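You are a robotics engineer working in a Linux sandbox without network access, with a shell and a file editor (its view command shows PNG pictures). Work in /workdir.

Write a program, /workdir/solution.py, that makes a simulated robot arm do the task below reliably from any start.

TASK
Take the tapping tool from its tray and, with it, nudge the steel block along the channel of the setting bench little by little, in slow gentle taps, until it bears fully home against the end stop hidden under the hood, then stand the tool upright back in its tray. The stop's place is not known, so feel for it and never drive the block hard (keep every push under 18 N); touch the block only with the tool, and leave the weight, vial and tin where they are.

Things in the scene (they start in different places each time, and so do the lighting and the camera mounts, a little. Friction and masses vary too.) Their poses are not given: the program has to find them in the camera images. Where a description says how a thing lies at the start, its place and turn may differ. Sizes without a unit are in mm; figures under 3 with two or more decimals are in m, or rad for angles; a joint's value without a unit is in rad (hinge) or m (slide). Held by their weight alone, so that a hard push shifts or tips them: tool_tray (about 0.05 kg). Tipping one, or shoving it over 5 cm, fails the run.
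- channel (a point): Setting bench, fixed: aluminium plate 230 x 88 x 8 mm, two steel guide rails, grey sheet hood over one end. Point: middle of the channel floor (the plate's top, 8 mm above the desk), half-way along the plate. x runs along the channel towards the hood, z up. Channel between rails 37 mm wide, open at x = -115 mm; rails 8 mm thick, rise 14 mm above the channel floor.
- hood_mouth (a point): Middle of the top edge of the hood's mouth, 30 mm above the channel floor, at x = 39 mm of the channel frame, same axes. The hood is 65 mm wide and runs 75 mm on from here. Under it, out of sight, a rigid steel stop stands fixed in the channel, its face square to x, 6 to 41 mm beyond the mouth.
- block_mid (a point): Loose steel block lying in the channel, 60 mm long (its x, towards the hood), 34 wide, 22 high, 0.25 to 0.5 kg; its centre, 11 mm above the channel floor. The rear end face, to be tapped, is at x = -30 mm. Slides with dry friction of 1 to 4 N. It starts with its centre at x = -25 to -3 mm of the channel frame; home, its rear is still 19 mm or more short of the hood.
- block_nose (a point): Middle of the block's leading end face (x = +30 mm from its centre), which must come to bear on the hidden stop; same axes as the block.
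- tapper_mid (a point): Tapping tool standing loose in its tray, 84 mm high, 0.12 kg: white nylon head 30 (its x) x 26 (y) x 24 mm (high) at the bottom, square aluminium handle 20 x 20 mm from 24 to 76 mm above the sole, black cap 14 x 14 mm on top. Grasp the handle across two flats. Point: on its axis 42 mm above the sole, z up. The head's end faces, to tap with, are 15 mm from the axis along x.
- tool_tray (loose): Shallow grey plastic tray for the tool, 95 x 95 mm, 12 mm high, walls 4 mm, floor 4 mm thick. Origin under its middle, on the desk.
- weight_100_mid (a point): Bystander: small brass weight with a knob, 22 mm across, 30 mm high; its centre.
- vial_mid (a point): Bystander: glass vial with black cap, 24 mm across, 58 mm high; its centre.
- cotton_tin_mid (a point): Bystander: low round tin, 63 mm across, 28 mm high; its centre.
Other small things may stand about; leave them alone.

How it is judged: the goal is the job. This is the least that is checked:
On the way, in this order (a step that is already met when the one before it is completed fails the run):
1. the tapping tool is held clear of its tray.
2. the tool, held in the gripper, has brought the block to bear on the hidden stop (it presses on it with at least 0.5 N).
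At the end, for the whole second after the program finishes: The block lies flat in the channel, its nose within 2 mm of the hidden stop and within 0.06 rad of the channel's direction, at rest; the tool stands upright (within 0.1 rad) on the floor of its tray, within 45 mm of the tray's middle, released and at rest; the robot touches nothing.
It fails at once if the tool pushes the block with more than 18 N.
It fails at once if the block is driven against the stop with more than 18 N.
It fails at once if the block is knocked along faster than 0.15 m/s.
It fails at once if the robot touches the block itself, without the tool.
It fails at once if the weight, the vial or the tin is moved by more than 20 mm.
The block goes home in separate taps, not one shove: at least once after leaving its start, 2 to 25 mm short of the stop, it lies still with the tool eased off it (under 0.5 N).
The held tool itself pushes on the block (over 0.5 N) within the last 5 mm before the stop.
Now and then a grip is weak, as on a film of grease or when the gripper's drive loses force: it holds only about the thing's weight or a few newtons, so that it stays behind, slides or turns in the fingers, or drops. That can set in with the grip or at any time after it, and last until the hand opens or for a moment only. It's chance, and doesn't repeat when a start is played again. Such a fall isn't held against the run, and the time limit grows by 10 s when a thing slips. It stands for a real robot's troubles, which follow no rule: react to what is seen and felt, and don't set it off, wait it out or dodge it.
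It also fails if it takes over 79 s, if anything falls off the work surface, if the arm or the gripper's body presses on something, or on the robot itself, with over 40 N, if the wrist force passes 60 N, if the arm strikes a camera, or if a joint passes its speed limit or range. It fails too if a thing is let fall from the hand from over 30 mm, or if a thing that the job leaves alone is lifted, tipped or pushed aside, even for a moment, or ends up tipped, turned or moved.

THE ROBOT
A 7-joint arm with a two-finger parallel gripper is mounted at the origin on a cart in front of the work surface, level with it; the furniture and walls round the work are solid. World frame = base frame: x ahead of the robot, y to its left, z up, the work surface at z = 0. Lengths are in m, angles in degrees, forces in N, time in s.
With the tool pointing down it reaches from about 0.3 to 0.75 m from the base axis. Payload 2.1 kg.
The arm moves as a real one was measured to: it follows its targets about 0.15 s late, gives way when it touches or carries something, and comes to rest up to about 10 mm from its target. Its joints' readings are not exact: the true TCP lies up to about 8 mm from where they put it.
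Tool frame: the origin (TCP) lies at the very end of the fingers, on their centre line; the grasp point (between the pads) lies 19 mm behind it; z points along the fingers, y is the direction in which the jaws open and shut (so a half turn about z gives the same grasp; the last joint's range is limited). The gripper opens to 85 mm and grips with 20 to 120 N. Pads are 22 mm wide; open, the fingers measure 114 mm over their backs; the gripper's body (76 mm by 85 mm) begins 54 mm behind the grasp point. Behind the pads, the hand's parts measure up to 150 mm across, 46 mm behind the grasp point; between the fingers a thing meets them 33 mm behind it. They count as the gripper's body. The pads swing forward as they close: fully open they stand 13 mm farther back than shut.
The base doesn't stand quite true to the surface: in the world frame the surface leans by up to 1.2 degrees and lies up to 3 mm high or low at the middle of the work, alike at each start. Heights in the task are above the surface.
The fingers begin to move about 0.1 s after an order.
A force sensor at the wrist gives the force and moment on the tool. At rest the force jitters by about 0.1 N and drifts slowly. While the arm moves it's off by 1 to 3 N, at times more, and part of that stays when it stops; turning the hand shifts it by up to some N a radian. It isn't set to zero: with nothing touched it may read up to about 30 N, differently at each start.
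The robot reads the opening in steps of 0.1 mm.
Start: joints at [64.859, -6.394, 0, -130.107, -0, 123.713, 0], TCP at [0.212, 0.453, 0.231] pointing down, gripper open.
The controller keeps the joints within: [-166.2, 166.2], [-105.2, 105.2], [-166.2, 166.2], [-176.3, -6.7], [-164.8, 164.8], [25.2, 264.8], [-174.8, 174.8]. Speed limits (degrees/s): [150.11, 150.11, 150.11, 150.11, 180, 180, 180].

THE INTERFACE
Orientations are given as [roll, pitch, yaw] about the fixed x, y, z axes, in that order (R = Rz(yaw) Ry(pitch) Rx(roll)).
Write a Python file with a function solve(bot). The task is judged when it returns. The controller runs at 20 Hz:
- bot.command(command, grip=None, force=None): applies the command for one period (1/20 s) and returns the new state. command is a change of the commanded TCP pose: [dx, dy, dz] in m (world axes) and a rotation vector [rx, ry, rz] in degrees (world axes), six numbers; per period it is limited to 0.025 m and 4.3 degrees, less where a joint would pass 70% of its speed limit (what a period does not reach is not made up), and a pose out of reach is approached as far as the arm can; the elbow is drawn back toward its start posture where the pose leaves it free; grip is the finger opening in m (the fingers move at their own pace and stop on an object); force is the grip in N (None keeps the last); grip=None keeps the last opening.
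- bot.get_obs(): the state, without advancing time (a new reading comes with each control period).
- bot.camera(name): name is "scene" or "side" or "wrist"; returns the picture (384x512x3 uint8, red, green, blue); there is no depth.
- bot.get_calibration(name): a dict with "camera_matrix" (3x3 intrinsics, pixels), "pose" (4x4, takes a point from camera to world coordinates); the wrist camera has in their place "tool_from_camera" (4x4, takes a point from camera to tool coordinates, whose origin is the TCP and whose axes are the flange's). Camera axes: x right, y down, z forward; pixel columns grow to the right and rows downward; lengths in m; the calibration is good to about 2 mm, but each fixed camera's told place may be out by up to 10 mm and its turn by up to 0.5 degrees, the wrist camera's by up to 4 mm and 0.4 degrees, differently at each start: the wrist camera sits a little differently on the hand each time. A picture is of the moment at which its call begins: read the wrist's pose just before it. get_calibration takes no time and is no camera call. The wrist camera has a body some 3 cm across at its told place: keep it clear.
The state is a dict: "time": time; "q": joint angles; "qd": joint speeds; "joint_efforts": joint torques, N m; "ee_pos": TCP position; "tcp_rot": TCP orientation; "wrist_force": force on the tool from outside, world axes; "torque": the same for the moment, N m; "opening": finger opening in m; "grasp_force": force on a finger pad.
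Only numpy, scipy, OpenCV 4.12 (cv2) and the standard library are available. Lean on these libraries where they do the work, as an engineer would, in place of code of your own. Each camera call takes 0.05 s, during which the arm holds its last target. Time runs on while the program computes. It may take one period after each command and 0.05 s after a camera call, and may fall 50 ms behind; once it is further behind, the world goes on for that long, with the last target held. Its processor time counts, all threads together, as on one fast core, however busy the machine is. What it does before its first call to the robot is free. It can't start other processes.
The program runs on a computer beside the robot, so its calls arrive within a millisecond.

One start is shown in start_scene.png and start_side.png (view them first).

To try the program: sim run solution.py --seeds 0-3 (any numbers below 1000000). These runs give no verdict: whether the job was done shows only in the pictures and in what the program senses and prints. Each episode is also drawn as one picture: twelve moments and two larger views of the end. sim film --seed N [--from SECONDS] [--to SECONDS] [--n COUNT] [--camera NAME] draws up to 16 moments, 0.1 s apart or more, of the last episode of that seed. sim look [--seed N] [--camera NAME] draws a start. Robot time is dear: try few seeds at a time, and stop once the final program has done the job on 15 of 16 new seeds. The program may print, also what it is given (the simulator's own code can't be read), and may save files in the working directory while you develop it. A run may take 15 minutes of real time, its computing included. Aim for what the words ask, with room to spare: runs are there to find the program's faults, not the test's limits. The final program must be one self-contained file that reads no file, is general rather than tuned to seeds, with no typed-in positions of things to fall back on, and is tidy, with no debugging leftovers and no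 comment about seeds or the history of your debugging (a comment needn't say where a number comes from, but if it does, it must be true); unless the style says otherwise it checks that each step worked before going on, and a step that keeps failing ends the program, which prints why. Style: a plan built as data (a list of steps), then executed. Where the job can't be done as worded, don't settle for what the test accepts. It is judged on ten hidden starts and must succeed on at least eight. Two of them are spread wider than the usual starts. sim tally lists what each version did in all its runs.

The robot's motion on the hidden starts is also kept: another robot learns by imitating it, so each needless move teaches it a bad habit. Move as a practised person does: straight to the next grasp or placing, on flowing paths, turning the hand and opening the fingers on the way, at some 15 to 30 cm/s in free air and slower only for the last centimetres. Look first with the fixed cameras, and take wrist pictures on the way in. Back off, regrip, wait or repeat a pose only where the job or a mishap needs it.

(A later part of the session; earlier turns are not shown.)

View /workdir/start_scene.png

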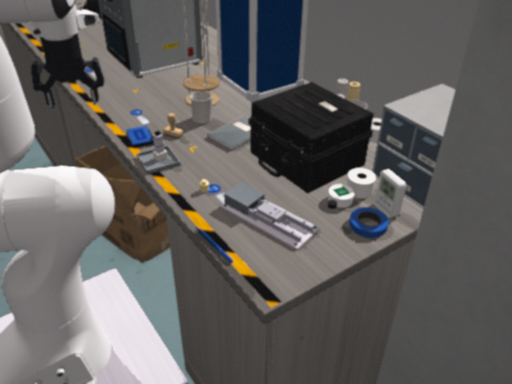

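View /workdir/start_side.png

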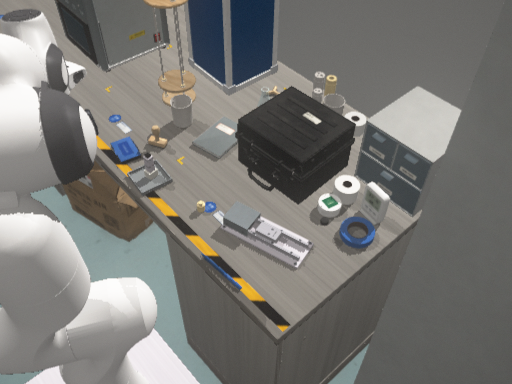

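```bash
cd /workdir; wc -l dev/p*.py; cat dev/p1_vision.py
```

```bash
cd /workdir; cat dev/p2_arm.py; cat dev/go.sh dev/inj_drop.py dev/sum.sh
```

```bash
cd /workdir; head -c 29000 dev/p3_job.py
```

```text
  572 dev/p1_vision.py
  111 dev/p2_arm.py
  612 dev/p3_job.py
 1295 total
"""Tap a steel block home against a hidden stop with a hand-held tapping tool.

The fixed cameras find the tray and the bench roughly; wrist pictures taken on
the way in fix them to about a millimetre.  The job itself is the list PLAN at
the end of this file.  Poses are 4x4 matrices, lengths are in metres.
"""
import itertools
from collections import Counter, namedtuple

import cv2
import numpy as np
from numpy.linalg import inv, norm
from scipy.spatial.transform import Rotation

cv2.setNumThreads(1)

MM = 1e-3
PERIOD = 0.05
UP = np.array([0.0, 0.0, 1.0])


# ---------------------------------------------------------------- geometry

def pose(p=(0, 0, 0), yaw=0.0, rot=None):
    T = np.eye(4)
    c, s = np.cos(np.radians(yaw)), np.sin(np.radians(yaw))
    T[:3, :3] = [[c, -s, 0], [s, c, 0], [0, 0, 1]] if rot is None else rot
    T[:3, 3] = p
    return T


def apply(T, points):
    return np.asarray(points) @ T[:3, :3].T + T[:3, 3]


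def nudge(T, d):
    """T moved by d = (shift, rotation vector), both in its own axes."""
    return T @ pose(d[:3], rot=Rotation.from_rotvec(d[3:]).as_matrix())


def offset(T, U):
    """The d for which nudge(T, d) is U."""
    M = inv(T) @ U
    return np.r_[M[:3, 3], Rotation.from_matrix(M[:3, :3]).as_rotvec()]


def spread(x, y, z, rx, ry, rz):
    """Ranges for the six parts of an offset, given in mm and degrees."""
    return np.r_[np.array([x, y, z]) * MM, np.radians([rx, ry, rz])]


def yaw_of(T):
    return np.degrees(np.arctan2(T[1, 0], T[0, 0]))


def tilt_of(T):
    return np.degrees(np.arccos(np.clip(T[2, 2], -1, 1)))


def levelled(T):
    return pose(T[:3, 3], yaw_of(T))


def raised(T, height):
    return pose((0, 0, height)) @ T


def wrap(degrees):
    return (degrees + 180) % 360 - 180


# ------------------------------------------------------------ object models

# Extent and edge radius in mm.  shade: +1 darker, -1 brighter than its surroundings.
Box = namedtuple("Box", "x y z bevel weight shade", defaults=(0.5, 1.0, 0))
GROOVE = 2  # the shade of a thin dark line


class Shape:
    """An object made of boxes, as points sampled along its edges."""

    def __init__(self, boxes, step, grooves=()):
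        extent = np.array([b[:3] for b in boxes]) * MM
        self.lo, self.hi = extent[..., 0], extent[..., 1]
        self.corners = np.array([c for e in extent for c in itertools.product(*e)])
        axes, rows = np.eye(3), []
        for k, b in enumerate(boxes):
            mid = extent[k].mean(1)
            half = self.hi[k] - mid - b.bevel * MM
            for a, si, sj in itertools.product(range(3), (-1, 1), (-1, 1)):
                n1, n2 = si * axes[a - 1], sj * axes[a - 2]
                count = max(1, round(2 * half[a] / (step * MM)))
                for t in (2 * np.arange(count) + 1) / count - 1:
                    rows.append([*(mid + half * (n1 + n2 + t * axes[a])), *axes[a],
                                 *n1, *n2, b.bevel * MM, b.weight, b.shade, k])
        for (k, z), a, side in itertools.product(grooves, (0, 1), (-1, 1)):
            n = side * axes[a]
            for t in np.linspace(-0.7, 0.7, 6):
                p = self.hi[k] * (n + t * axes[1 - a]) + axes[2] * z * MM
                rows.append([*p, *axes[1 - a], *n, *n, 0, 2.0, GROOVE, k])
        rows = np.array(rows)
        self.point, self.along, self.n1, self.n2 = np.split(rows[:, :12], 4, axis=1)
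        self.bevel, self.weight, self.shade, self.box = rows[:, 12:].T

    def edges(self, eye):
        """Points seen from eye, with edge direction, outward direction, weight, shade."""
        a, b = (((eye - self.point) * n).sum(1) for n in (self.n1, self.n2))
        outline, groove = (a > 0) != (b > 0), self.shade == GROOVE
        out = np.where(outline[:, None],
                       abs(b)[:, None] * self.n1 + abs(a)[:, None] * self.n2,
                       self.n1 + self.n2)
        out /= norm(out, axis=1)[:, None]
        point = self.point + out * self.bevel[:, None]
        weight = self.weight * np.where(outline | groove, 1, 0.4 * (self.shade <= 0))
        i = np.flatnonzero(((a > 0) | (b > 0)) & (weight > 0))
        start = point[i] + 0.1 * MM * out[i]
        t0, t1 = ((side[:, None] - start) / (eye - start + 1e-12) for side in (self.lo, self.hi))
        hidden = np.minimum(t0, t1).max(2).clip(0) < np.maximum(t0, t1).min(2)
        hidden &= np.arange(len(self.lo))[:, None] != self.box[i]
        i = i[~hidden.any(0)]
        return point[i], self.along[i], out[i], weight[i], (self.shade * (outline | groove))[i]


TOOL = Shape([Box((-15, 15), (-13, 13), (0, 24), 2, 1.5),
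              Box((-10, 10), (-10, 10), (24, 76), 2),
              Box((-7, 7), (-7, 7), (75, 84), 1.5, 2, 1)], 3, grooves=[(1, 46), (1, 70)])
TRAY = Shape([Box((-47.5, 47.5), (-47.5, -43.5), (0, 12)),
              Box((-47.5, 47.5), (43.5, 47.5), (0, 12)),
              Box((-47.5, -43.5), (-47.5, 47.5), (0, 12)),
              Box((43.5, 47.5), (-47.5, 47.5), (0, 12)),
              Box((-44, 44), (-44, 44), (0, 4), weight=0)], 8)
BENCH = Shape([Box((-115, 115), (-44, 44), (-8, 0), 1, 1.5, -1),
               Box((-109, 110), (18.5, 26.5), (0, 14), weight=0.7),
               Box((-109, 110), (-26.5, -18.5), (0, 14), weight=0.7),
               Box((39, 114), (-32.5, 32.5), (0, 30))], 8)
OPEN_PADS = Shape([Box((-10.6, 10.6), (42.7, 44.6), (-49, -13), 0.3, 1, 1),
                   Box((-10.6, 10.6), (-44.6, -42.7), (-49, -13), 0.3, 1, 1)], 3)
SCREWS = MM * np.array([(x, y, 14.5) for x in (-85, -30, 25) for y in (-22.5, 22.5)]
                       + [(x, y, 1) for x in (-106, 106) for y in (-37, 37)])
BLOCK_TOP, BLOCK_LENGTH = 22 * MM, 60 * MM
BLOCK_DOTS = (24 * MM, 9 * MM)  # two dots on its top: ahead of the rear face, either side
CAP_HEIGHT, TAP_FACE, TRAY_FLOOR = 82 * MM, 15 * MM, 4 * MM
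PAD_DEPTH = 19 * MM  # of the grasp point behind the TCP


# ------------------------------------------------------------ model fitting

class View:
    """A picture with its camera's pose, and a mask of what the hand hides."""

    def __init__(self, image, matrix, camera):
        self.image, self.matrix, self.camera = image, np.array(matrix), np.array(camera)
        self.log = np.log(image.astype(np.float32) + 15)
        self.grey = cv2.cvtColor(self.log, cv2.COLOR_RGB2GRAY)
        self.hidden = np.zeros(image.shape[:2], np.uint8)

    def project(self, T, points):
        h = apply(inv(self.camera) @ T, points) @ self.matrix.T
        return h[..., :2] / h[..., 2:]

    def on_plane(self, pixels, T, z):
        """Where the pixels' rays meet height z, in the frame T."""
        M = inv(T) @ self.camera
        rays = np.c_[pixels, np.ones(len(pixels))] @ inv(self.matrix).T @ M[:3, :3].T
        return M[:3, 3] + rays * ((z - M[2, 3]) / rays[:, 2:])

    def scale(self, point):
        """Pixels per metre at a point."""
        return self.matrix[0, 0] / max(apply(inv(self.camera), point)[2], 0.05)

    def shows(self, pixels):
        ok = ((pixels > 3) & (pixels < np.array(self.hidden.shape[::-1]) - 4)).all(1)
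        ok[ok] = self.hidden[pixels[ok, 1].astype(int), pixels[ok, 0].astype(int)] == 0
        return ok

    def jacobian(self, T, points):
        """Pixel motion of the points per unit of nudge(T, d)."""
        M = inv(self.camera) @ T
        c = apply(M, points)
        d = np.zeros((len(points), 2, 3))
        d[:, 0, 0] = d[:, 1, 1] = 1 / c[:, 2]
        d[:, :, 2] = -c[:, :2] / c[:, 2:] ** 2
        d = self.matrix[0, 0] * d @ M[:3, :3]
        return np.concatenate([d, np.cross(points[:, None], d)], 2)

    def hide(self, T, points):
        hull = cv2.convexHull(np.int32(self.project(T, points)))
        cv2.fillConvexPoly(self.hidden, hull, 1)


class EdgeScan:
    """Edge strength (0..1) across each projected model edge, up to reach pixels off it."""

    def __init__(self, view, shape, T, reach):
        edges = shape.edges((inv(T) @ view.camera)[:3, 3])
        pixels = view.project(T, edges[0])
        ok = view.shows(pixels)
        point, along, out, weight, shade = (e[ok] for e in edges)
        jac = view.jacobian(T, point)
        tangent = np.einsum("nij,nj->ni", jac[..., :3], along)
        length = norm(tangent, axis=1) + 1e-9
        tangent /= length[:, None]
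        normal = tangent[:, ::-1] * [-1, 1]
        normal[np.einsum("ni,nij,nj->n", normal, jac[..., :3], out) < 0] *= -1
        self.jac = np.einsum("ni,nij->nj", normal, jac)
        self.weight = weight * length / norm(jac[:, 0, :3], axis=1)
        self.seen = ok.mean() if len(ok) else 0.0
        self.shift = np.arange(-reach, reach + 0.1, 0.5)
        self.strength = np.zeros((len(point), len(self.shift)), np.float32)
        if not ok.any():
            return
        line = pixels[ok, None] + normal[:, None] * np.arange(-reach - 1.5, reach + 1.6, 0.5)[:, None]
        a, b = (cv2.remap(view.log, np.float32(line + s * tangent[:, None]), None,
                          cv2.INTER_LINEAR, borderMode=cv2.BORDER_REPLICATE) for s in (-1, 1))
        mean, skew = (a + b) / 2, (a - b) / 2
        step = mean[:, 4:-2] - mean[:, 2:-4]
        edge = (norm(step, axis=2) - norm(skew[:, 4:-2] - skew[:, 2:-4], axis=2)).clip(0)
        edge *= step.sum(2) * shade[:, None] >= 0
        dip = (np.minimum(mean[:, 6:], mean[:, :-6]) - mean[:, 3:-3]).sum(2).clip(0)
        edge = np.where(shade[:, None] == GROOVE, dip, edge)
        self.strength = edge / (cv2.dilate(edge, np.ones((1, 7))) + 0.07)

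    def score(self, offsets):
        k = np.rint((self.jac @ offsets.T - self.shift[0]) * 2).astype(int)
        found = np.take_along_axis(self.strength, k.clip(0, len(self.shift) - 1), 1)
        return self.weight @ found / (self.weight.sum() + 1e-9)

    def align(self, prior, sigma, widths):
        """Reweighted least squares, drawing each point to the edges within a shrinking window."""
        d = np.zeros(6)
        for width in widths:
            pull = self.strength ** 2 * np.exp(-0.5 * ((self.shift - (self.jac @ d)[:, None]) / width) ** 2)
            mass = pull.sum(1)
            weighted = self.jac.T * (0.5 * self.weight * mass / (mass + 0.5))
            d = np.linalg.solve(weighted @ self.jac + np.diag(sigma ** -2),
                                weighted @ (pull @ self.shift / (mass + 1e-9)) + prior / sigma ** 2)
        return d


def search(view, shape, T, ranges, counts):
    """The best of a grid of small offsets from T."""
    grid = [np.linspace(-r, r, n) if n > 1 else [0] for r, n in zip(ranges, counts)]
    offsets = np.stack(np.meshgrid(*grid), -1).reshape(-1, 6)
    pixels = view.scale(T[:3, 3]) * ranges[:3].max()
    scan = EdgeScan(view, shape, T, int(1.5 * pixels + 4))
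    if scan.seen:
        scan.strength = cv2.GaussianBlur(scan.strength, (0, 0), max(1, 2 * pixels / max(counts)), sigmaY=1e-3)
    return nudge(T, offsets[scan.score(offsets).argmax()])


def refine(view, shape, T, sigma, prior=None):
    """Fit a shape near T, held to the prior within sigma.  Returns (score, pose)."""
    prior = T if prior is None else prior
    for widths in ((2, 2, 1.5, 1.5, 1.2, 1.2), (1, 1, 1, 1)):
        scan = EdgeScan(view, shape, T, 5)
        d = scan.align(offset(T, prior), sigma, widths)
        T = nudge(T, d)
    return scan.score(d[None])[0] * min(1, 2 * scan.seen), T


def ranked(fits):
    """(score, pose) fits, best first."""
    return sorted(fits, key=lambda fit: -fit[0])


def best(fits):
    return ranked(fits)[0]


# ------------------------------------------------------------ fixed cameras

REACH = (0.27, 0.80, -0.60, 0.72)  # x and y limits of the desk area searched


def top_view(view, values, z, res):
    """A picture's values redrawn on the horizontal plane at height z."""
    M = view.matrix @ inv(view.camera)[:3]
    H = np.c_[M[:, :2] * res, M @ [REACH[0], REACH[2], z, 1]]
    size = (int((REACH[1] - REACH[0]) / res), int((REACH[3] - REACH[2]) / res))
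    return cv2.warpPerspective(values, H, size, borderMode=cv2.BORDER_REPLICATE,
                               flags=cv2.INTER_LINEAR | cv2.WARP_INVERSE_MAP)


def stencil(rects, yaw, half, res):
    """A turned filter kernel of sum 1, painted from rectangles (x0, x1, y0, y1 in mm, value)."""
    n = int(half / res)
    kernel = np.zeros((2 * n + 1, 2 * n + 1), np.uint8)
    for x0, x1, y0, y1, value in rects:
        p = apply(pose(yaw=yaw), [(x0, y0, 0), (x1, y0, 0), (x1, y1, 0), (x0, y1, 0)])
        cv2.fillConvexPoly(kernel, np.int32(np.rint((p[:, :2] * MM / res + n) * 16)), value, cv2.LINE_AA, 4)
    return np.float32(kernel / kernel.sum())


def kernels(plus, minus, yaws, half, res):
    return {yaw: stencil(plus, yaw, half, res) - stencil(minus, yaw, half, res) for yaw in yaws}


TRAY_RES, BENCH_RES = 3 * MM, 6 * MM
TRAY_RIMS = kernels([(-48, 48, -48, 48, 255), (-41, 41, -41, 41, 0)],
                    [(-60, 60, -60, 60, 255), (-51, 51, -51, 51, 0), (-38, 38, -38, 38, 160)],
                    np.arange(0, 90, 7.5), 0.085, TRAY_RES)
BENCH_PLATES = kernels([(-77, 77, -42, 42, 255), (-77, 77, -24, 24, 100)],
                       [(-92, 92, -58, 58, 255), (-92, 92, -47, 47, 0)],
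                       np.arange(0, 180, 7.5), 0.11, BENCH_RES)
ON_DESK = spread(10, 10, 0.1, 0.1, 0.1, 5)  # how free a fit is when height and lean are known
PLATE_MIDDLE = -38 * MM  # of the part that the hood leaves bare


def sweep(values, turned):
    """Best response of the turned kernels at each cell, and the yaw that gave it."""
    scores = np.array([cv2.filter2D(values, -1, k) for k in turned.values()])
    return scores.max(0), np.array(list(turned))[scores.argmax(0)]


def peak_near(scores, cell, radius):
    mask = cv2.circle(np.zeros(scores.shape, np.uint8), cell, int(radius), 1, -1)
    return cv2.minMaxLoc(scores, mask)[3]


def shared_peaks(maps, res):
    """Yield each map's cell for the places on which the cameras agree, best first."""
    slack = int(0.018 / res)
    total = sum(cv2.dilate(m, np.ones((2 * slack + 1,) * 2)) + 0.05 * m for m in maps)
    while True:
        cell = cv2.minMaxLoc(total)[3]
        yield [peak_near(m, cell, 1.5 * slack) for m in maps]
        cv2.circle(total, cell, int(0.07 / res), -1, -1)


def place(cell, res, z):
    return np.array([REACH[0] + cell[0] * res, REACH[2] + cell[1] * res, z])


def mean_pose(poses):
    """The mean place of some poses, turned as the first."""
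    return pose(np.mean([T[:3, 3] for T in poses], 0), yaw_of(poses[0]))


def dark_spots(view, size):
    return cv2.morphologyEx(view.grey, cv2.MORPH_BLACKHAT, np.ones((size, size)))


def blobs(view, radius):
    """Determinant of the Hessian, which peaks on dark round spots of a radius in pixels."""
    sigma = radius / np.sqrt(2)
    g = cv2.GaussianBlur(view.grey, (0, 0), sigma)
    xx, yy, xy = (cv2.Sobel(g, -1, i, j, scale=sigma ** 2 / 4) for i, j in ((2, 0), (0, 2), (1, 1)))
    return (xx * yy - xy * xy) * (xx + yy > 0)


def fit_in_all(views, shape, starts, sigma):
    """Fit each view from its own start, then again from the best view's fit.  Returns the means."""
    fits = [refine(view, shape, T, sigma) for view, T in zip(views, starts)]
    lead = best(fits)[1]
    for i, view in enumerate(views):
        if fits[i][1] is not lead:
            T = search(view, shape, lead, spread(21, 21, 0, 0, 0, 0), (15, 15, 1, 1, 1, 1))
            fits[i] = best([fits[i], refine(view, shape, T, sigma)])
    return np.mean([score for score, _ in fits]), mean_pose([T for _, T in fits])


def survey_tray(views):
    """Black caps at the tool's height, checked for a tool and a tray below.  Returns (score, tray, tool)."""
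    caps = [top_view(v, np.sqrt(blobs(v, 3.0).clip(0, 0.04)), TRAY_FLOOR + CAP_HEIGHT, TRAY_RES) for v in views]
    rims = [sweep(top_view(v, dark_spots(v, 5).clip(0, 0.3), 8 * MM, TRAY_RES), TRAY_RIMS) for v in views]
    maps = [cap + cv2.dilate(rim, np.ones((17, 17))) for cap, (rim, _) in zip(caps, rims)]
    found = []
    for cells in itertools.islice(shared_peaks(maps, TRAY_RES), 10):
        tools = [pose(place(peak_near(cap, cell, 5), TRAY_RES, TRAY_FLOOR)) for cap, cell in zip(caps, cells)]
        tool_fits = [best(best_shifts(view, [T @ pose(yaw=yaw) for yaw in (0, 30, 60)], 5))
                     for view, T in zip(views, tools)]
        trays = [best(refine(view, TRAY, search(view, TRAY, raised(T, -TRAY_FLOOR) @ pose(yaw=yaw),
                                                spread(24, 24, 0, 0, 0, 10), (13, 13, 1, 1, 1, 5)), ON_DESK)
                      for yaw in (0, 22.5, 45, 67.5))[1] for view, T in zip(views, tools)]
        score, tray = fit_in_all(views, TRAY, trays, ON_DESK)
        tool = pose(np.mean([T[:3, 3] for _, T in tool_fits], 0))
        found.append(((score + 2 * np.mean([s for s, _ in tool_fits])) / 3, tray, tool))
        if found[-1][0] > 0.39:
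            break
    return best(found)


def survey_bench(views):
    """Bright plates, checked against the whole bench both ways round.  Returns (score, bench)."""
    plates = []
    for view in views:
        top = top_view(view, view.log.min(2), 10 * MM, BENCH_RES)
        plates.append(sweep(np.clip((top - np.percentile(top, 75) - 0.05) / 0.25, 0, 1), BENCH_PLATES))
    found = []
    for cells in itertools.islice(shared_peaks([p[0] for p in plates], BENCH_RES), 6):
        for turn in (0, 180):
            starts, yaw = [], plates[0][1][cells[0][::-1]] + turn
            for view, cell in zip(views, cells):
                T = pose(place(cell, BENCH_RES, 8 * MM), yaw) @ pose((-PLATE_MIDDLE, 0, 0))
                starts.append(search(view, BENCH, T, spread(36, 15, 0, 0, 0, 9), (19, 9, 1, 1, 1, 7)))
            found.append(fit_in_all(views, BENCH, starts, ON_DESK))
        if best(found)[0] > 0.42:
            break
    return best(found)


# ------------------------------------------------------------- wrist camera

def hide_hand(view, hand, opening):
    """Mask the fingertips, and the black parts that reach in from the picture's lower edge."""
    for side in (-1, 1):
        across = (side * (opening / 2 + 1 * MM), side * (opening / 2 + 10 * MM))
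        view.hide(hand, list(itertools.product((-12 * MM, 12 * MM), across, (-50 * MM, -1.6 * opening ** 2))))
    dark = np.uint8(view.grey < np.log(85))
    dark[:225] = 0
    dark = cv2.morphologyEx(dark, cv2.MORPH_OPEN, np.ones((5, 5)))
    labels = cv2.connectedComponents(dark)[1]
    view.hidden |= cv2.dilate(np.uint8(np.isin(labels, labels[-1][labels[-1] > 0])), np.ones((7, 7)))


def true_mount(view):
    """The wrist camera's pose on the hand, from a view (in hand axes) of the open pads."""
    T = search(view, OPEN_PADS, pose(), spread(5, 5, 4, 0, 0, 0), (11, 11, 5, 1, 1, 1))
    score, T = refine(view, OPEN_PADS, T, spread(3, 3, 3, 0.01, 0.01, 0.2))
    return inv(T) @ view.camera if score > 0.3 else view.camera


def find_tray(view, guess, reach):
    """Fit the tray's place and turn; its rim's shadows make it a poor gauge of height."""
    T = search(view, TRAY, guess, spread(reach, reach, 0, 0, 0, 6), (15, 15, 1, 1, 1, 5))
    return refine(view, TRAY, T, ON_DESK)


def best_shifts(view, trials, reach):
    """(score, pose) of the tool for each trial pose, at its best shift across the line of sight."""
    steps = np.linspace(-reach * MM, reach * MM, 9)
    shifts = np.array(list(itertools.product(steps, steps))) @ view.camera[:3, :2].T
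    fits = []
    for T in trials:
        offsets = np.c_[shifts @ T[:3, :3], np.zeros_like(shifts)]
        scan = EdgeScan(view, TOOL, T, int(1.6 * reach * MM * view.scale(T[:3, 3])) + 3)
        scores = scan.score(offsets) * min(1, 2 * scan.seen)
        fits.append((scores.max(), nudge(T, offsets[scores.argmax()])))
    return fits


def track_tool(view, guess, tilt=1):
    """Fit the tool within a few millimetres of the guess, and `tilt` degrees of its lean."""
    sigma = spread(5, 5, 5, tilt, tilt, 10)
    return best(refine(view, TOOL, T, sigma) for T in (guess, best_shifts(view, [guess], 4.5)[0][1]))


def edge_maps(view):
    """Smeared edge strength at each pixel, for eight directions of the edge's normal."""
    gx, gy = (cv2.Sobel(view.log, -1, i, 1 - i, scale=0.25) for i in (1, 0))
    c, s = (cv2.transform(m, np.ones((1, 3))) for m in (gx * gx - gy * gy, 2 * gx * gy))
    gain = np.float32(view.hidden == 0) / (cv2.magnitude(c, s) + 0.015)
    maps = []
    for angle in np.arange(8) * np.pi / 4:
        along = cv2.addWeighted(c, np.cos(angle), s, np.sin(angle), 0) * gain
        maps.append(cv2.GaussianBlur(cv2.dilate(along.clip(0) ** 3, np.ones((3, 3))), (0, 0), 1))
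    maps = np.array(maps)
    return maps - 0.7 * maps.mean(0)


def scour(view, trials, reach, step):
    """Slide each trial pose of the tool over a horizontal square.  Returns the poses, best first."""
    maps, steps = edge_maps(view), np.arange(-reach, reach + 1, step) * MM
    shifts = np.array(list(itertools.product(steps, steps, [0])))
    moves = np.float32(shifts @ view.camera[:3, :3] @ view.matrix.T).T
    darkness = cv2.blur(dark_spots(view, 15).clip(0, 0.6) * (view.hidden == 0), (7, 7))

    def pixels(T, points):
        h = np.float32(apply(inv(view.camera) @ T, points) @ view.matrix.T)[..., None] + moves
        return [np.int32(h[:, k] / h[:, 2] + 0.5).clip(0, maps.shape[2 - k] - 1) for k in (0, 1)]

    found = []
    for T in trials:
        point, along, _, weight, _ = TOOL.edges((inv(T) @ view.camera)[:3, 3])
        d = view.project(T, point + along * MM) - view.project(T, point)
        weight = weight * norm(d, axis=1)
        i = np.flatnonzero(weight > 0.5 * np.median(weight))[::2]
        direction = np.rint(np.arctan2(d[i, 0], -d[i, 1]) * 8 / np.pi).astype(np.int32) % 8
        x, y = pixels(T, point[i])
        scores = weight[i] @ maps.take((direction[:, None] * maps.shape[1] + y) * maps.shape[2] + x)
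        x, y = pixels(T, [(0, 0, CAP_HEIGHT)])
        scores = scores / weight[i].sum() + 0.2 * darkness[y[0], x[0]]
        found.append((scores.max(), pose(shifts[scores.argmax()]) @ T))
    return [T for _, T in ranked(found)]


def find_standing_tool(view, guess, reach):
    """Fit the upright tool within reach (mm) of the guess, to within a quarter turn."""
    starts = scour(view, [guess @ pose(yaw=yaw) for yaw in range(0, 90, 15)], reach, 2.5)
    return best(track_tool(view, T) for T in starts[:2])


def find_dropped_tool(view, near):
    """Try the tool standing, at the heights of desk, rails and hood, then lying.  Returns (score, pose)."""
    fit = best(find_standing_tool(view, pose(near + z * MM * UP), 55) for z in (4, 20, 38))
    if fit[0] > 0.55:
        return fit

    def lying(centre, heading, lean):
        rot = Rotation.from_euler("ZY", (heading, lean), degrees=True).as_matrix()
        return pose(centre, rot=rot) @ pose((0, 0, -42 * MM))

    for T in scour(view, [lying(near + 18 * MM * UP, heading, 92) for heading in range(0, 360, 8)], 132, 4)[:6]:
        pixel, heading = view.project(T, [(0, 0, 42 * MM)]), np.degrees(np.arctan2(T[1, 2], T[0, 2]))
        trials = [lying(view.on_plane(pixel, pose(), z * MM)[0], heading + turn, lean) @ pose(yaw=roll)
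                  for z in (13, 22, 32, 44) for lean in (66, 80, 94, 108) for turn in (-3, 3) for roll in (0, 90)]
        for _, start in ranked(best_shifts(view, trials, 4))[:3]:
            fit = best([fit, track_tool(view, refine(view, TOOL, start, spread(6, 6, 6, 5, 5, 10))[1], 4)])
        if fit[0] > 0.6:
            break
    return fit


def find_held_tool(view, guess, hand, margin):
    """Fit the tool between the pads, where it can slide along or turn about the jaws' axis.

    The guess is kept unless another pose scores better by the margin.
    """
    jaws = abs(hand[:3, 1] @ guess[:3, :3]) > 0.7
    sigma = spread(*np.where(jaws, 1, 4), *np.where(jaws, 3, 1))
    kept, fit = refine(view, TOOL, guess, sigma / 15)[0], refine(view, TOOL, guess, sigma)
    if max(kept, fit[0]) < 0.48:
        pads = hand @ pose(-PAD_DEPTH * UP)
        trials = [nudge(pads, spread(0, 0, 0, 0, turn, 0)) @ inv(pads) @ guess @ pose(slide * MM * UP)
                  for slide in range(7, -36, -7) for turn in (-16, -8, 0, 8, 16)]
        for _, T in ranked(best_shifts(view, trials, 2))[:2]:
            fit = best([fit, refine(view, TOOL, refine(view, TOOL, T, sigma)[1], sigma)])
    return fit if fit[0] > kept + margin else (kept, guess)


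def round_dots(view, radius):
    """Sub-pixel centres of dark round dots."""
    d = blobs(view, radius)
    y, x = np.nonzero(((d == cv2.dilate(d, np.ones((7, 7)))) & (d > 0.055 ** 2))[1:-1, 1:-1])
    y, x = y + 1, x + 1

    def vertex(before, after):
        return 0.5 * (before - after) / (before + after - 2 * d[y, x] - 1e-12)

    dots = np.c_[x + vertex(d[y, x - 1], d[y, x + 1]), y + vertex(d[y - 1, x], d[y + 1, x])]
    return dots[view.shows(dots)]


def find_bench(view, guess, reach):
    """Fit the bench to its screw heads.  Returns (screws matched, bench, block's rear x or None)."""
    dots = round_dots(view, 2.8 * MM * view.scale(guess[:3, 3]))
    if len(dots) < 5:
        return 0, guess, None
    gaps = np.array([view.on_plane(dots, guess, s[2]) - s for s in SCREWS])
    shifts = gaps[norm(gaps, axis=2) < reach * MM]
    if not len(shifts):
        return 0, guess, None
    misses = norm(gaps[None] - shifts[:, None, None], axis=3).min(2)
    T = guess @ pose(shifts[np.minimum(misses, 5 * MM).sum(1).argmin()])
    prior, sigma = T, spread(10, 10, 6, 0.7, 0.7, 2)
    for width in (5, 3, 2, 1.5, 1, 1):
        errors = dots[None] - view.project(T, SCREWS)[:, None]
        errors = errors[np.arange(len(SCREWS)), norm(errors, axis=2).argmin(1)]
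        weight = np.repeat(4 * np.exp(-0.5 * (norm(errors, axis=1) / width) ** 2), 2)
        jac = view.jacobian(T, SCREWS).reshape(-1, 6)
        T = nudge(T, np.linalg.solve(jac.T * weight @ jac + np.diag(sigma ** -2),
                                     jac.T * weight @ errors.ravel() + offset(T, prior) / sigma ** 2))
    return (norm(errors, axis=1) < 1.5).sum(), T, block_rear(view.on_plane(dots, T, BLOCK_TOP))


def block_rear(dots):
    """The rear face's x, from the pair of dots on the block's top (in bench axes)."""
    ahead, side = BLOCK_DOTS
    dots = dots[(dots[:, 0] > -75 * MM) & (dots[:, 0] < 39 * MM)]
    left, right = (dots[abs(dots[:, 1] - y) < 2.5 * MM] for y in (side, -side))
    pairs = [(norm(a - b - [0, 2 * side, 0]), (a[0] + b[0]) / 2) for a in left for b in right]
    return min(pairs)[1] - ahead if pairs and min(pairs)[0] < 1.3 * MM else None
```

```text


# ------------------------------------------------------------------ the arm

def hand_pose(coords):
    """Pose from (x, y, z, roll, pitch, yaw), where roll 0 points the fingers down."""
    return pose(coords[:3], rot=Rotation.from_euler("xyz", coords[3:] + [180, 0, 0], degrees=True).as_matrix())


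def hand_coords(T):
    roll, pitch, yaw = Rotation.from_matrix(T[:3, :3]).as_euler("xyz", degrees=True)
    return np.r_[T[:3, 3], wrap(roll - 180), pitch, wrap(yaw - 20) + 20]


class Arm:
    """Moves the hand by overlapping minimum-jerk strokes, trimming out the arm's sag."""

    LAG = 0.155
    TRIM_GAIN, TRIM_LEAK, BIAS_GAIN = 3.5, 1.8, 0.5  # per second
    TRIM_LIMIT = np.array([0.012, 0.012, 0.012, 4, 4, 6])

    def __init__(self, bot):
        self.bot = bot
        self.obs = bot.get_obs()
        self.base = self.sent = hand_coords(self.hand)
        self.strokes = []
        self.trim, self.bias = np.zeros(6), np.zeros(6)
        self.loose_axis = np.zeros(3)  # a direction in which contact, not sag, explains the error
        self.grip = self.force = None

    @property
    def time(self):
        return self.obs["time"]

    @property
    def hand(self):
        return pose(self.obs["ee_pos"], rot=Rotation.from_euler("xyz", self.obs["tcp_rot"], degrees=True).as_matrix())

    @property
    def wrist_force(self):
        return np.array(self.obs["wrist_force"])

    @property
    def goal(self):
        return self.planned(np.inf)

    @property
    def remaining(self):
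        """Time until the planned motion ends."""
        return max([start + duration for start, duration, _ in self.strokes], default=0) - self.time

    def planned(self, t):
        coords = self.base.copy()
        for start, duration, change in self.strokes:
            s = min(max((t - start) / duration, 0), 1)
            coords += change * s ** 3 * (10 - 15 * s + 6 * s * s)
        return coords

    def shift(self, change, duration, delay=0.0):
        change = np.r_[change, np.zeros(6 - len(change))]
        self.strokes.append((self.time + delay, duration, change))

    def glide(self, target, least=0.4, delay=0.0):
        """Blend in a stroke that ends at the target pose.  Returns its duration."""
        change = hand_coords(target) - self.goal
        duration = max(least, 0.35 + norm(change[:3]) / 0.21, norm(change[3:]) / 46)
        self.shift(change, duration, delay)
        return duration

    def halt(self, back=0.0):
        """Drop the planned motion and hold the target of `back` seconds ago."""
        self.base, self.strokes = self.planned(self.time - back), []

    def resync(self):
        """Plan afresh from where the hand is, as after a swing that the joints' speed limits cut short."""
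        self.base = self.sent = hand_coords(self.hand)
        self.strokes, self.trim, self.bias = [], np.zeros(6), np.zeros(6)

    def sense(self):
        self.obs = self.bot.get_obs()

    @staticmethod
    def drag(point, velocity):
        """Offset against joint friction, which draws the hand towards the base as it sinks or reaches out."""
        outward = point * [1, 1, 0] / norm(point[:2])
        heading = velocity / np.hypot(norm(velocity), 0.025)
        return 4 * MM * (heading @ outward - heading[2]) * outward

    def tick(self, ahead=PERIOD):
        self.sense()
        due = self.planned(self.time - self.LAG)
        velocity = (self.planned(self.time) - due) / self.LAG
        error = due - hand_coords(self.hand)
        for part, slow, fast in ((slice(0, 3), 0.02, 0.15), (slice(3, 6), 5, 40)):
            v, e = velocity[part], error[part]
            e -= v * (v @ e) / (v @ v + slow ** 2)
            e /= 1 + v @ v / fast ** 2
        error[:3] -= self.loose_axis * (self.loose_axis @ error[:3])
        self.trim += PERIOD * (self.TRIM_GAIN * error - self.TRIM_LEAK * self.trim)
        self.bias += PERIOD * self.BIAS_GAIN * error
        self.trim, self.bias = np.clip([self.trim, self.bias], -self.TRIM_LIMIT, self.TRIM_LIMIT)
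        change = self.planned(self.time + ahead) + self.trim + self.bias - self.sent
        change[:3] += self.drag(due[:3], (self.planned(self.time + 0.1) - self.planned(self.time - 0.1))[:3] / 0.2)
        change[:3] /= max(1, norm(change[:3]) / 0.024)
        change[3:] /= max(1, abs(change[3:]).sum() / 4.25)
        turn = hand_pose(self.sent + change)[:3, :3] @ hand_pose(self.sent)[:3, :3].T
        self.sent = self.sent + change
        command = np.r_[change[:3], Rotation.from_matrix(turn).as_rotvec(degrees=True)]
        self.obs = self.bot.command(command, grip=self.grip, force=self.force)
        while self.strokes and sum(self.strokes[0][:2]) < self.time - 1:
            self.base = self.base + self.strokes.pop(0)[2]
#!/bin/bash
cd /workdir; (cat dev/p1_vision.py dev/p2_arm.py dev/p3_job.py; echo "TAG='$1'; QUIET=True"; cat dev/wrap.py; [ -n "$3" ] && cat $3) > dev/try.py; sim run dev/try.py --seeds $2

_tick=Arm.tick; _lift=Job.lift; ST={}
def lift(self):
    ST['n']=ST.get('n',0)+1
    k=int(abs(self.free_force[0])*1e3)
    if ST['n']==1+(k//7)%2 and 't' not in ST: ST['t']=self.arm.time+0.8+(k%7)*0.22
    _lift(self)
WORK[0]=WORK[0]._replace(action=lift); WORK[3]=WORK[3]._replace(action=lift); PLAN[4]=WORK[0]; PLAN[7]=WORK[3]
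def tick(self,ahead=PERIOD):
    g=self.grip
    if 't' in ST and 0<self.time-ST['t']<0.3: self.grip=0.024
    _tick(self,ahead); self.grip=g
Arm.tick=tick
for f in data/run_$1*.txt; do echo "--- $f"; grep -E ' s, |Giving|Done|survey 0|miss|entry|entered|dropped|lying 0|end 0|tap True' $f | cut -c1-150; done
```

```text


# ------------------------------------------------------------------ the job

GRIP_HEIGHT = 61 * MM  # of the grasp point above the tool's sole
# The jaws shut along the tapping direction, so that a pad backs every tap.
TOOL_TO_HAND = pose((0, 0, GRIP_HEIGHT - PAD_DEPTH), -90) @ np.diag([1.0, -1, -1, 1])
OPEN, GRIP_FORCE = 55 * MM, 70
CARRY_HEIGHT = 75 * MM  # of the sole above the desk
TAP_HEIGHT = 6 * MM  # of the sole above the channel floor
TAP_SPEED, EASE_SPEED, TOUCH_SPEED = 22 * MM, 32 * MM, 16 * MM
TAP_BITE = 4.5 * MM  # the arm's lag adds about 3 mm
HOME_FORCE, FORCE_CAP, BUMP_FORCE = 8.0, 11.5, 24.0
HOME_RANGE = (-20 * MM, 25 * MM)  # where the block's rear face can be when it is home
SEARCH_HEIGHT = 0.15  # of the TCP, when looking for a dropped tool
GOOD_FIT = 0.42


class Mishap(Exception):
    """A step did not work."""


class Slipped(Mishap):
    """The grip is weak, or the tool has moved in it."""


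class Lost(Mishap):
    """The tool is neither in the fingers nor where it was believed to be."""


def f6(T): return np.r_[T[:3,3]*1e3,Rotation.from_matrix(T[:3,:3]).as_euler('xyz',degrees=True)].round(1) #DBG
np.set_printoptions(precision=1,suppress=True,linewidth=200) #DBG
def apart(T, U):
    """Horizontal distance between two poses."""
    return norm((T - U)[:2, 3])


def bearing(vector):
    return np.degrees(np.arctan2(vector[1], vector[0]))


class Job:
    """What is known of the scene, and the actions that the plan's steps run."""

    def __init__(self, bot):
        self.bot, self.arm = bot, Arm(bot)
        wrist = bot.get_calibration("wrist")
        self.matrix, self.mount = wrist["camera_matrix"], np.array(wrist["tool_from_camera"])
        self.free_force = self.arm.wrist_force
        self.pressed = 0  # periods for which the wrist has felt a hard push
        self.tray = self.bench = self.tool = None
        self.lead = 0.0  # by how much the tool's believed turn fits better than a quarter turn from it
        self.tool_seen = False  # between the pads, in the last picture
        self.held = None  # the tool's pose in the hand, while gripped
        self.gripped = None  # the same, as first gripped
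        self.stood = None  # where the tool stood when last gripped
        self.floor = None  # height of the surface that it is being set down on
        self.rear = None  # x of the block's rear face in the channel
        self.home = False

    # -- sensing

    def tick(self, ahead=PERIOD):
        arm = self.arm
        arm.tick(ahead)
        self.pressed = self.pressed + 1 if norm(arm.wrist_force - self.free_force) > BUMP_FORCE else 0
        if self.pressed == 3:
            raise Mishap("the hand has run into something")
        if self.holding():
            if arm.obs["opening"] < 11 * MM:
                raise Lost("the tool has left the fingers")
            self.tool = arm.hand @ self.held

    def wait(self, seconds):
        end = self.arm.time + seconds - PERIOD / 2
        while self.arm.time < end:
            self.tick()

    def look(self, margin=0.09):
        """A wrist picture taken without stopping.  A held tool is measured in it, then masked."""
        self.tick(1.5 * PERIOD)
        hand, opening = self.arm.hand, self.arm.obs["opening"]
        image = self.bot.camera("wrist")
        self.tick()
        view = View(image, self.matrix, hand @ self.mount)
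        hide_hand(view, hand, opening)
        if self.holding():
            score, tool = find_held_tool(view, hand @ self.held, hand, margin)
            DBG('held %.2f'%score, offset(self.gripped, inv(hand)@tool)*[1e3,1e3,1e3,57,57,57], round(self.arm.obs['opening']*1e3,1), round(self.arm.obs['grasp_force'],1)) #DBG
            self.tool_seen = score > 0.3
            if self.tool_seen:
                self.held = inv(hand) @ tool
                self.tool = self.arm.hand @ self.held
            view.hide(hand @ self.held, TOOL.corners)
        return view

    def check_grip(self):
        moved = offset(self.gripped, self.held)
        if self.arm.obs["grasp_force"] < 0.3 * GRIP_FORCE:
            raise Slipped("the grip has gone slack")
        if not self.tool_seen or norm(moved[:3]) > 4 * MM or norm(moved[3:]) > np.radians(4):
            raise Slipped("the tool has moved between the pads")

    def see_standing_tool(self, view, reach):
        """Update the tool's pose, adding to the evidence on which way its oblong head lies."""
        guess = levelled(self.tool)
        fit = find_standing_tool(view, guess, reach) if reach else track_tool(view, guess)
        other = track_tool(view, fit[1] @ pose(yaw=90))
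        if other[0] > fit[0]:
            fit = best([fit, track_tool(view, other[1] @ pose(yaw=-90))])
        DBG('tool %.2f %.2f'%(fit[0],other[0]),f6(fit[1])) #DBG
        if max(fit[0], other[0]) < GOOD_FIT:
            return False
        if abs(fit[1][:3, 0] @ guess[:3, 0]) < 0.7:
            fit, other = other, fit
        lead = self.lead + fit[0] - other[0]
        self.tool, self.lead = levelled((fit if lead > 0 else other)[1]), abs(lead)
        return True

    def see_bench(self, view, reach):
        screws, bench, rear = find_bench(view, self.bench, reach)
        DBG('bench', screws, f6(bench), rear and round(rear*1e3,1)) #DBG
        if screws >= 5:
            self.bench = levelled(bench)
        if screws >= 5 and rear is not None:
            self.rear = rear
        return screws >= 5

    def see_tray(self, view):
        score, tray = find_tray(view, self.tray, 16)
        DBG('tray %.2f'%score,f6(tray)) #DBG
        if score > 0.33:
            self.tray = levelled(tray)

    # -- what is so

    def holding(self):
        return self.held is not None

    def lying(self):
        return tilt_of(self.tool) > 30

    def slanted(self):
        """Whether the tool is held as it was picked up lying."""
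        return self.holding() and self.gripped[2, 2] > -0.8

    def face(self):
        """Middle of the lower edge of the tool's leading face, in the channel's axes."""
        return (inv(self.bench) @ self.tool)[:3, 3] + [TAP_FACE, 0, 0]

    def behind_block(self):
        """Whether the tool is down in the channel, its end face towards the block."""
        x, y, z = self.face()
        return (self.rear is not None and -85 * MM < x < self.rear + 12 * MM and abs(y) < 8 * MM
                and z < 14 * MM and abs(self.tool[:3, 0] @ self.bench[:3, 0]) > 0.97)

    def in_tray(self):
        return tilt_of(self.tool) < 5 and abs(inv(self.tray) @ self.tool)[:2, 3].max() < 27 * MM

    # -- poses

    def grasp(self):
        """The hand's pose on the standing tool, the way round that needs the least turning."""
        options = [self.tool @ pose(yaw=turn) @ TOOL_TO_HAND for turn in (0, 180)]
        return min(options, key=lambda T: abs(wrap(yaw_of(T) - 0.6 * np.clip(self.arm.goal[5], -30, 90))))

    def channel_pose(self, x, height):
        """The hand's pose for the tool's face at x, with the wrist camera on the robot's side."""
        options = [self.bench @ pose((x - TAP_FACE, 0, height), turn) @ inv(self.held) for turn in (0, 180)]
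        return min(options, key=lambda T: abs(yaw_of(T)))

    # -- taking the tool

    def survey(self):
        views = []
        for name in ("side", "scene"):
            calibration = self.bot.get_calibration(name)
            views.append(View(self.bot.camera(name), calibration["camera_matrix"], calibration["pose"]))
        pads = View(self.bot.camera("wrist"), self.matrix, self.mount)
        tray_score, tray, tool = survey_tray(views)
        bench_score, bench = survey_bench(views)
        DBG('survey %.2f %.2f'%(tray_score,bench_score),f6(tray),f6(tool),f6(bench)) #DBG
        if min(tray_score, bench_score) < 0.33:
            raise Mishap("the fixed cameras do not show the tray and the bench")
        self.tray, self.tool, self.bench, self.mount = tray, tool, bench, true_mount(pads)
        self.arm.sense()

    def fly_to_tool(self):
        """Head for a point over the tool, and learn on the way how its oblong head is turned."""
        arm, first_guess = self.arm, self.tool
        above = hand_pose(np.r_[self.tool[:3, 3] + 135 * MM * UP, 0, 0, arm.goal[5]])
        self.wait(0.42 * arm.glide(above))
        fits = 0
        while fits < 3 or (self.lead < 0.12 and fits < 5):
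            if arm.remaining < -0.6:
                raise Lost("the wrist camera does not show the tool standing")
            fits += self.see_standing_tool(self.look(), 0 if fits else 30)
        if self.stood is None:  # the fixed cameras err alike for the tray, and partly so for the bench
            error = (self.tool - first_guess)[:3, 3]
            self.tray, self.bench = pose(error) @ self.tray, pose(error / 2) @ self.bench
        turning = arm.glide(raised(self.grasp(), 95 * MM), least=max(arm.remaining, 0.5))
        self.wait(turning - 0.9)
        arm.shift(-95 * MM * UP, 1.3)
        self.wait(0.2)

    def settle_on_handle(self):
        """Correct the last of the way to the handle from close pictures."""
        arm, fits, tries = self.arm, 0, 0
        arm.grip, end = OPEN, arm.time + arm.remaining
        while arm.time < end - 0.55 or not fits:
            seen = self.see_standing_tool(self.look(), 15 if tries and not fits else 0)
            fits, tries = fits + seen, tries + 1
            if seen:
                arm.glide(self.grasp())
            elif tries >= 3 and not fits:
                raise Lost("the tool is not under the hand")
        self.wait(arm.remaining)
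        for _ in range(40):
            miss = offset(self.grasp(), arm.hand)
            if (abs(miss) < spread(3.5, 2.5, 3, 2.5, 2.5, 3)).all():
                DBG('miss',miss*[1e3,1e3,1e3,57,57,57]) #DBG
                return
            self.tick()
        raise Mishap("the hand does not reach the handle")

    def grip(self):
        arm = self.arm
        arm.grip, arm.force = 0.0, GRIP_FORCE
        openings = [1.0]
        while len(openings) < 6 or openings[-2] - openings[-1] > 0.3 * MM:
            self.tick()
            openings.append(arm.obs["opening"])
        if not 17 * MM < openings[-1] < 23 * MM:
            raise Lost("the fingers did not shut on the handle")
        self.held = inv(arm.hand) @ self.tool
        self.held[1, 3] -= apply(self.held, (0, 0, GRIP_HEIGHT))[1]  # the jaws centre the handle
        self.gripped = self.held
        self.look(margin=0)
        if self.stood is None:
            self.tray[2, 3] = self.tool[2, 3] - TRAY_FLOOR
        self.gripped, self.stood = self.held, self.tool
        self.check_grip()

    def lift(self):
        """Start upward, and see that the tool comes along."""
        arm = self.arm
        self.stood = raised(self.tool, -self.face()[2]) if self.behind_block() else self.stood
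        arm.shift(max(CARRY_HEIGHT - self.tool[2, 3], 30 * MM) * UP, 1.0)
        for _ in range(7):
            self.tick()
            self.check_grip()
        self.look()
        self.check_grip()

    # -- tapping

    def carry_to_channel(self):
        """Swing over the bench and down behind the block, steered by pictures on the way."""
        arm, seen, height = self.arm, 0, CARRY_HEIGHT - 8 * MM

        def entry():
            return self.channel_pose((-56 * MM if self.rear is None else self.rear) - 8 * MM, height)

        def steer():
            view = self.look()
            if apart(self.tool, self.stood) < 20 * MM or not self.tool_seen:
                self.check_grip()
            found = apart(self.tool, self.bench) < 0.2 and self.see_bench(view, 8 if seen > 1 else 26)
            arm.glide(entry(), least=0.5)
            return found

        end = arm.time + arm.glide(entry())
        while arm.time < end - 0.65 or seen < 2:
            if arm.time > end + 1:
                raise Mishap("the wrist camera does not show the bench")
            seen += steer()
            self.tick()
        arm.shift((TAP_HEIGHT + 20 * MM - height) * UP, 0.9)
        height, end = TAP_HEIGHT + 20 * MM, arm.time + 0.9
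        while arm.time < end - 0.35:
            steer()
        while (abs(offset(self.bench, pose((arm.hand - entry())[:3, 3]) @ self.bench)[:2]) > [4 * MM, 3 * MM]).any():
            if arm.time > end + 2:
                raise Mishap("the tool does not line up with the channel")
            self.tick()
        DBG('entry',self.face()*1e3,round(arm.time-end,2)) #DBG
        height, rest = TAP_HEIGHT, arm.wrist_force
        end = arm.time + arm.glide(entry(), least=0.6)
        while arm.time < end:
            self.tick()
            if (arm.wrist_force - rest)[2] > 6:
                raise Mishap("the tool met something on the way into the channel")
        DBG('entered',self.face()*1e3) #DBG

    def keep_to_channel(self):
        """Bring the planned pose back to the channel's middle line, at tapping height."""
        x = (inv(self.bench) @ hand_pose(self.arm.goal) @ self.held)[0, 3] + TAP_FACE
        self.arm.glide(self.channel_pose(x, TAP_HEIGHT))

    def press(self, track):
        """Press forward by one bite.  Returns whether the block stood firm."""
        arm, ahead = self.arm, self.bench[:3, 0]
        rest, start = arm.wrist_force, arm.goal[:3]
        target = max(-56 * MM if self.rear is None else self.rear, track[0]) + TAP_BITE
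        while track[-1] < target:
            arm.shift(ahead * TAP_SPEED * PERIOD, 3 * PERIOD)
            self.tick()
            self.check_grip()
            track.append(self.face()[0])
            stalled = track[-1] - track[-6:][0] < 1 * MM
            DBG('   P',self.face()*1e3,round((rest - arm.wrist_force) @ ahead,1)) #DBG
            if (rest - arm.wrist_force) @ ahead > (HOME_FORCE if stalled else FORCE_CAP):
                return True
            if (arm.goal[:3] - start) @ ahead - (track[-1] - track[0]) > 28 * MM:
                raise Mishap("the tool is held up, but no push is felt")
        return False

    def ease_off(self, track, loaded):
        """Draw back until the tool is seen to move off the block."""
        arm, ahead = self.arm, self.bench[:3, 0]
        speed, clear = (1.5 * EASE_SPEED, 0.8 * MM) if loaded else (EASE_SPEED, 0.2 * MM)
        if loaded:
            arm.halt()
        for _ in range(40):
            arm.shift(-ahead * speed * PERIOD, 2 * PERIOD)
            self.tick()
            track.append(self.face()[0])
            DBG('   R',self.face()*1e3) #DBG
            if track[-1] < max(track) - clear:
                arm.halt(back=PERIOD / 2)
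                return
        raise Mishap("the tool does not come away from the block")

    def tap_home(self):
        self.arm.loose_axis = self.bench[:3, 0]
        self.check_grip()
        for _ in range(18):
            self.keep_to_channel()
            track = [self.face()[0]]
            firm = self.press(track)
            self.ease_off(track, firm)
            self.rear = felt = max(track)
            self.see_bench(self.look(), 8)
            self.rear = max(self.rear, felt - 1 * MM)
            DBG('tap',firm,round(felt*1e3,1),round(self.rear*1e3,1),self.face()*1e3) #DBG
            self.check_grip()
            if firm and (felt < HOME_RANGE[0] or self.rear - felt > 4 * MM):
                raise Mishap("the tool is held up by something other than the stop")
            if firm:
                self.home = True
                return
            if felt > HOME_RANGE[1]:
                break
        raise Mishap("no stop was felt")

    # -- putting the tool down

    def carry_to_tray(self):
        arm, height = self.arm, CARRY_HEIGHT
        yaw = yaw_of(self.tool)

        def over_tray():
            return pose(self.tray[:3, 3] + height * UP, yaw) @ inv(self.held)

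        def steer():
            view = self.look()
            if apart(self.tool, self.stood) < 20 * MM < apart(self.tool, self.tray) and height == CARRY_HEIGHT:
                self.check_grip()
            if apart(self.tool, self.tray) < 0.12 and self.tool[2, 3] > 50 * MM:
                self.see_tray(view)
            arm.glide(over_tray(), least=0.5)
            self.tick()

        end = arm.time + arm.glide(over_tray())
        while arm.time < end - 0.65:
            steer()
        arm.shift((TRAY_FLOOR + 3 * MM - height) * UP, 1.1)
        height, end = TRAY_FLOOR + 3 * MM, arm.time + 1.1
        while arm.time < end - 0.5:
            steer()
        self.wait(end - 0.05 - arm.time)
        self.floor = self.tray[2, 3] + TRAY_FLOOR

    def touch_down(self):
        """Lower the tool until its sole is felt to bear, or it yields in a weak grip."""
        arm = self.arm
        arm.loose_axis, rest = UP, arm.wrist_force
        for _ in range(80):
            DBG('   D',round((self.tool[2,3]-self.floor)*1e3,1),(arm.wrist_force - rest)) #DBG
            if (arm.wrist_force - rest)[2] > 2.5 or self.tool[2, 3] < self.floor - 3.5 * MM:
                arm.halt(back=0.1)
                return
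            arm.shift(-TOUCH_SPEED * PERIOD * UP, 3 * PERIOD)
            self.tick()
        raise Mishap("nothing is felt under the tool")

    def let_go(self):
        arm = self.arm
        self.held, arm.grip = None, OPEN
        for _ in range(20):
            self.tick()
            if arm.obs["opening"] > 35 * MM:
                return
        raise Mishap("the fingers do not open")

    def withdraw(self):
        """Draw the fingers off the handle, and see that the tool stays standing in its tray."""
        arm = self.arm
        arm.shift(-75 * MM * arm.hand[:3, 2], 0.8)
        self.wait(0.6)
        for _ in range(3):
            view = self.look()
            score, tool = track_tool(view, levelled(self.tool), 2)
            DBG('end %.2f'%score,f6(tool),f6(self.tray)) #DBG
            if score > GOOD_FIT:
                self.tool = tool
                if self.in_tray():
                    return
        raise Lost("the tool is not seen standing in its tray")

    # -- mishaps

    def freeze(self):
        self.arm.halt(back=Arm.LAG)
        self.arm.loose_axis = np.zeros(3)

    def back_off(self):
        """Take the load off the hand, straight up and, in the channel, away from the block."""
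        back = -6 * MM * self.bench[:3, 0] if self.behind_block() else 0
        self.arm.glide(pose(10 * MM * UP + back) @ self.arm.hand)
        self.wait(self.arm.remaining)

    def find_footing(self):
        """Hold the slipping tool just over the nearest firm spot."""
        arm = self.arm
        self.look()
        near, height = apart(self.tool, self.stood) < 50 * MM, (self.tool - self.stood)[2, 3]
        slid = -offset(self.gripped, self.held)[2]
        if apart(self.tool, self.stood) < 12 * MM and height < 1.5 * MM + 0.25 * slid:
            self.tool, self.floor = self.stood, np.inf  # it has stayed behind
            self.held = inv(arm.hand) @ self.tool
        elif self.behind_block():
            self.floor = self.bench[2, 3]
            self.wait(arm.glide(self.channel_pose(min(self.face()[0], self.rear - 7 * MM), 2 * MM), least=0.5))
        elif near:
            self.floor = self.stood[2, 3]
            target = raised(self.stood, 3 * MM) @ inv(self.held)
            if apart(target, arm.hand) > 5 * MM:
                self.wait(0.7 * arm.glide(raised(target, max((arm.hand - target)[2, 3], 0))))
            self.wait(arm.glide(target, least=0.5 + height / 0.1) + 0.05)
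        elif self.lying():
            self.stand_tool_up()
        else:
            self.stood = self.tray
            self.wait(0.5 * arm.glide(raised(arm.hand, max(CARRY_HEIGHT - self.tool[2, 3], 0))))
            self.carry_to_tray()

    def swing(self, target, least=0.4):
        """Go to a pose in free air and come to rest there."""
        self.wait(self.arm.glide(target, least) + 0.25)
        miss = offset(target, self.arm.hand)
        if norm(miss[:3]) > 10 * MM or norm(miss[3:]) > np.radians(4):
            self.arm.resync()
            self.wait(self.arm.glide(target) + 0.25)

    def search_for_tool(self):
        """Open the hand, rise, and look down on where the tool went, if need be from a second side."""
        arm, near = self.arm, self.tool[:3, 3] * [1, 1, 0]
        self.held, arm.grip = None, 85 * MM
        self.wait(0.5 * arm.glide(raised(arm.hand, max(SEARCH_HEIGHT - arm.hand[2, 3], 0))))
        for turn in (0, 60):
            yaw = arm.goal[5] + turn * np.sign(20 - arm.goal[5])
            self.swing(hand_pose(np.r_[near + SEARCH_HEIGHT * UP, 0, 0, yaw]))
            score, tool = find_dropped_tool(self.look(), near)
            DBG('dropped %.2f'%score,f6(tool),round(tilt_of(tool))) #DBG
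            arm.sense()
            if score > GOOD_FIT:
                turned = abs(tool[:3, 0] @ self.tool[:3, 0]) < 0.7  # if it still stands, it has hardly spun
                self.tool, self.lead = tool @ pose(yaw=90 * turned), 0.1
                return
        raise Lost("the tool is nowhere to be seen")

    def slanted_grasp(self):
        """The hand's pose on the lying tool's handle, leaning towards the cap.

        Where the cap points at the robot, the hand is turned round and leans less,
        to keep within the last joint's range and out of line with the forearm.
        """
        heading, rise = bearing(self.tool[:3, 2]), 90 - tilt_of(self.tool)
        pitch = 30 - rise
        if abs(wrap(heading - bearing(self.tool[:3, 3]))) > 130:
            heading, pitch = heading + 180, rise - 20
        return hand_pose(np.r_[apply(self.tool, (0, 0, GRIP_HEIGHT)), 0, pitch, heading]) @ pose(3 * MM * UP)

    def reach_lying_tool(self):
        arm = self.arm
        arm.grip = 38 * MM
        self.swing(self.slanted_grasp() @ pose(-55 * MM * UP))
        view = self.look()
        score, tool = best(track_tool(view, self.tool @ pose(yaw=roll), 3) for roll in (0, 90))
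        DBG('lying %.2f'%score,f6(tool),round(tilt_of(tool))) #DBG
        if score < 0.35:
            raise Lost("the lying tool is not under the hand")
        self.tool = tool
        rest, end = arm.wrist_force, arm.time + arm.glide(self.slanted_grasp(), least=1.5) + 0.3
        while arm.time < end:
            self.tick()
            if (arm.wrist_force - rest)[2] > 6:
                arm.resync()
                self.wait(arm.glide(raised(arm.hand, 5 * MM)) + 0.25)
                break

    def stand_tool_up(self):
        """Swing the lying tool upright over the tray, the hand leaning sideways to the arm."""
        arm = self.arm
        arm.shift(35 * MM * UP, 0.6)
        options = [pose(self.tray[:3, 3] + 0.095 * UP, yaw) @ inv(self.held) for yaw in range(0, 360, 5)]
        target = min(options, key=lambda T: abs(wrap(bearing(T[:3, 2]) - bearing(T[:3, 3]) - 55)))
        self.wait(0.7 * arm.glide(hand_pose(hand_coords(raised(target, 0.02)) * [1, 1, 1, 0, 0, 1])))
        self.swing(target, least=2.0)
        self.stood = self.tray
        self.carry_to_tray()


# ----------------------------------------------------------------- the plan

# A step is skipped unless its test holds; an action that fails its own checks raises a Mishap.
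Step = namedtuple("Step", "name action needed", defaults=(lambda job: True,))


def to_fetch(job):
    return not (job.home and job.in_tray())


def to_enter(job):
    return not job.home and not job.behind_block()


def to_tap(job):
    return not job.home


def to_clear(job):
    return norm(job.arm.hand[:3, 3] - apply(job.tool, (0, 0, GRIP_HEIGHT))) < 45 * MM


GRIP = [
    Step("settle on the handle", Job.settle_on_handle, to_fetch),
    Step("grip the tool", Job.grip, to_fetch),
]
FETCH = [Step("fly to the tool", Job.fly_to_tool, to_fetch), *GRIP]
PUT_DOWN = [
    Step("touch down", Job.touch_down, Job.holding),
    Step("let go", Job.let_go, Job.holding),
]
WORK = [
    Step("lift the tool", Job.lift, to_enter),
    Step("carry it into the channel", Job.carry_to_channel, to_enter),
    Step("tap the block home", Job.tap_home, to_tap),
    Step("lift the tool out", Job.lift, Job.holding),
    Step("carry it to the tray", Job.carry_to_tray, Job.holding),
    *PUT_DOWN,
    Step("withdraw", Job.withdraw, to_clear),
]
PLAN = [Step("survey the desk", Job.survey), *FETCH, *WORK]

# After a mishap, these lead back to WORK.
BACK_OFF = [Step("back off", Job.back_off)]
SET_DOWN = [Step("find a footing", Job.find_footing), *PUT_DOWN]
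RETRIEVE = [
    Step("search for the tool", Job.search_for_tool),
    Step("reach for the lying tool", Job.reach_lying_tool, Job.lying),
    Step("grip the lying tool", Job.grip, Job.lying),
    Step("lift the lying tool", Job.lift, Job.holding),
    Step("stand it up", Job.stand_tool_up, Job.holding),
    *PUT_DOWN,
    Step("draw back from it", Job.withdraw, to_clear),
    *FETCH,
]
ATTEMPTS = 5


def remedy(job, mishap):
    """The steps that finish the job from where a mishap has left it."""
    if job.tool is None:
        return PLAN
    if isinstance(mishap, Lost) or not job.holding():
        return RETRIEVE + WORK
    if job.slanted():
        return SET_DOWN + RETRIEVE + WORK
    return (SET_DOWN + GRIP if isinstance(mishap, Slipped) else BACK_OFF) + WORK


def solve(bot):
    job, steps, failures = Job(bot), list(PLAN), Counter()
    while steps:
        step = steps.pop(0)
        try:
            if step.needed(job):
                DBG('==',step.name) #DBG
                job.arm.loose_axis = np.zeros(3)
                step.action(job)
        except Mishap as mishap:
            print(f"{job.arm.time:.1f} s, {step.name}: {mishap}")
            failures[step.name] += 1
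            if failures[step.name] >= ATTEMPTS:
                print(f"Giving up: the step '{step.name}' keeps failing.")
                return
            job.freeze()
            steps = list(remedy(job, mishap))
    print(f"Done in {job.arm.time:.1f} s: the block is home, its nose "
          f"{(job.rear + BLOCK_LENGTH) / MM - 39:.0f} mm under the hood, and the tool stands in its tray.")
```

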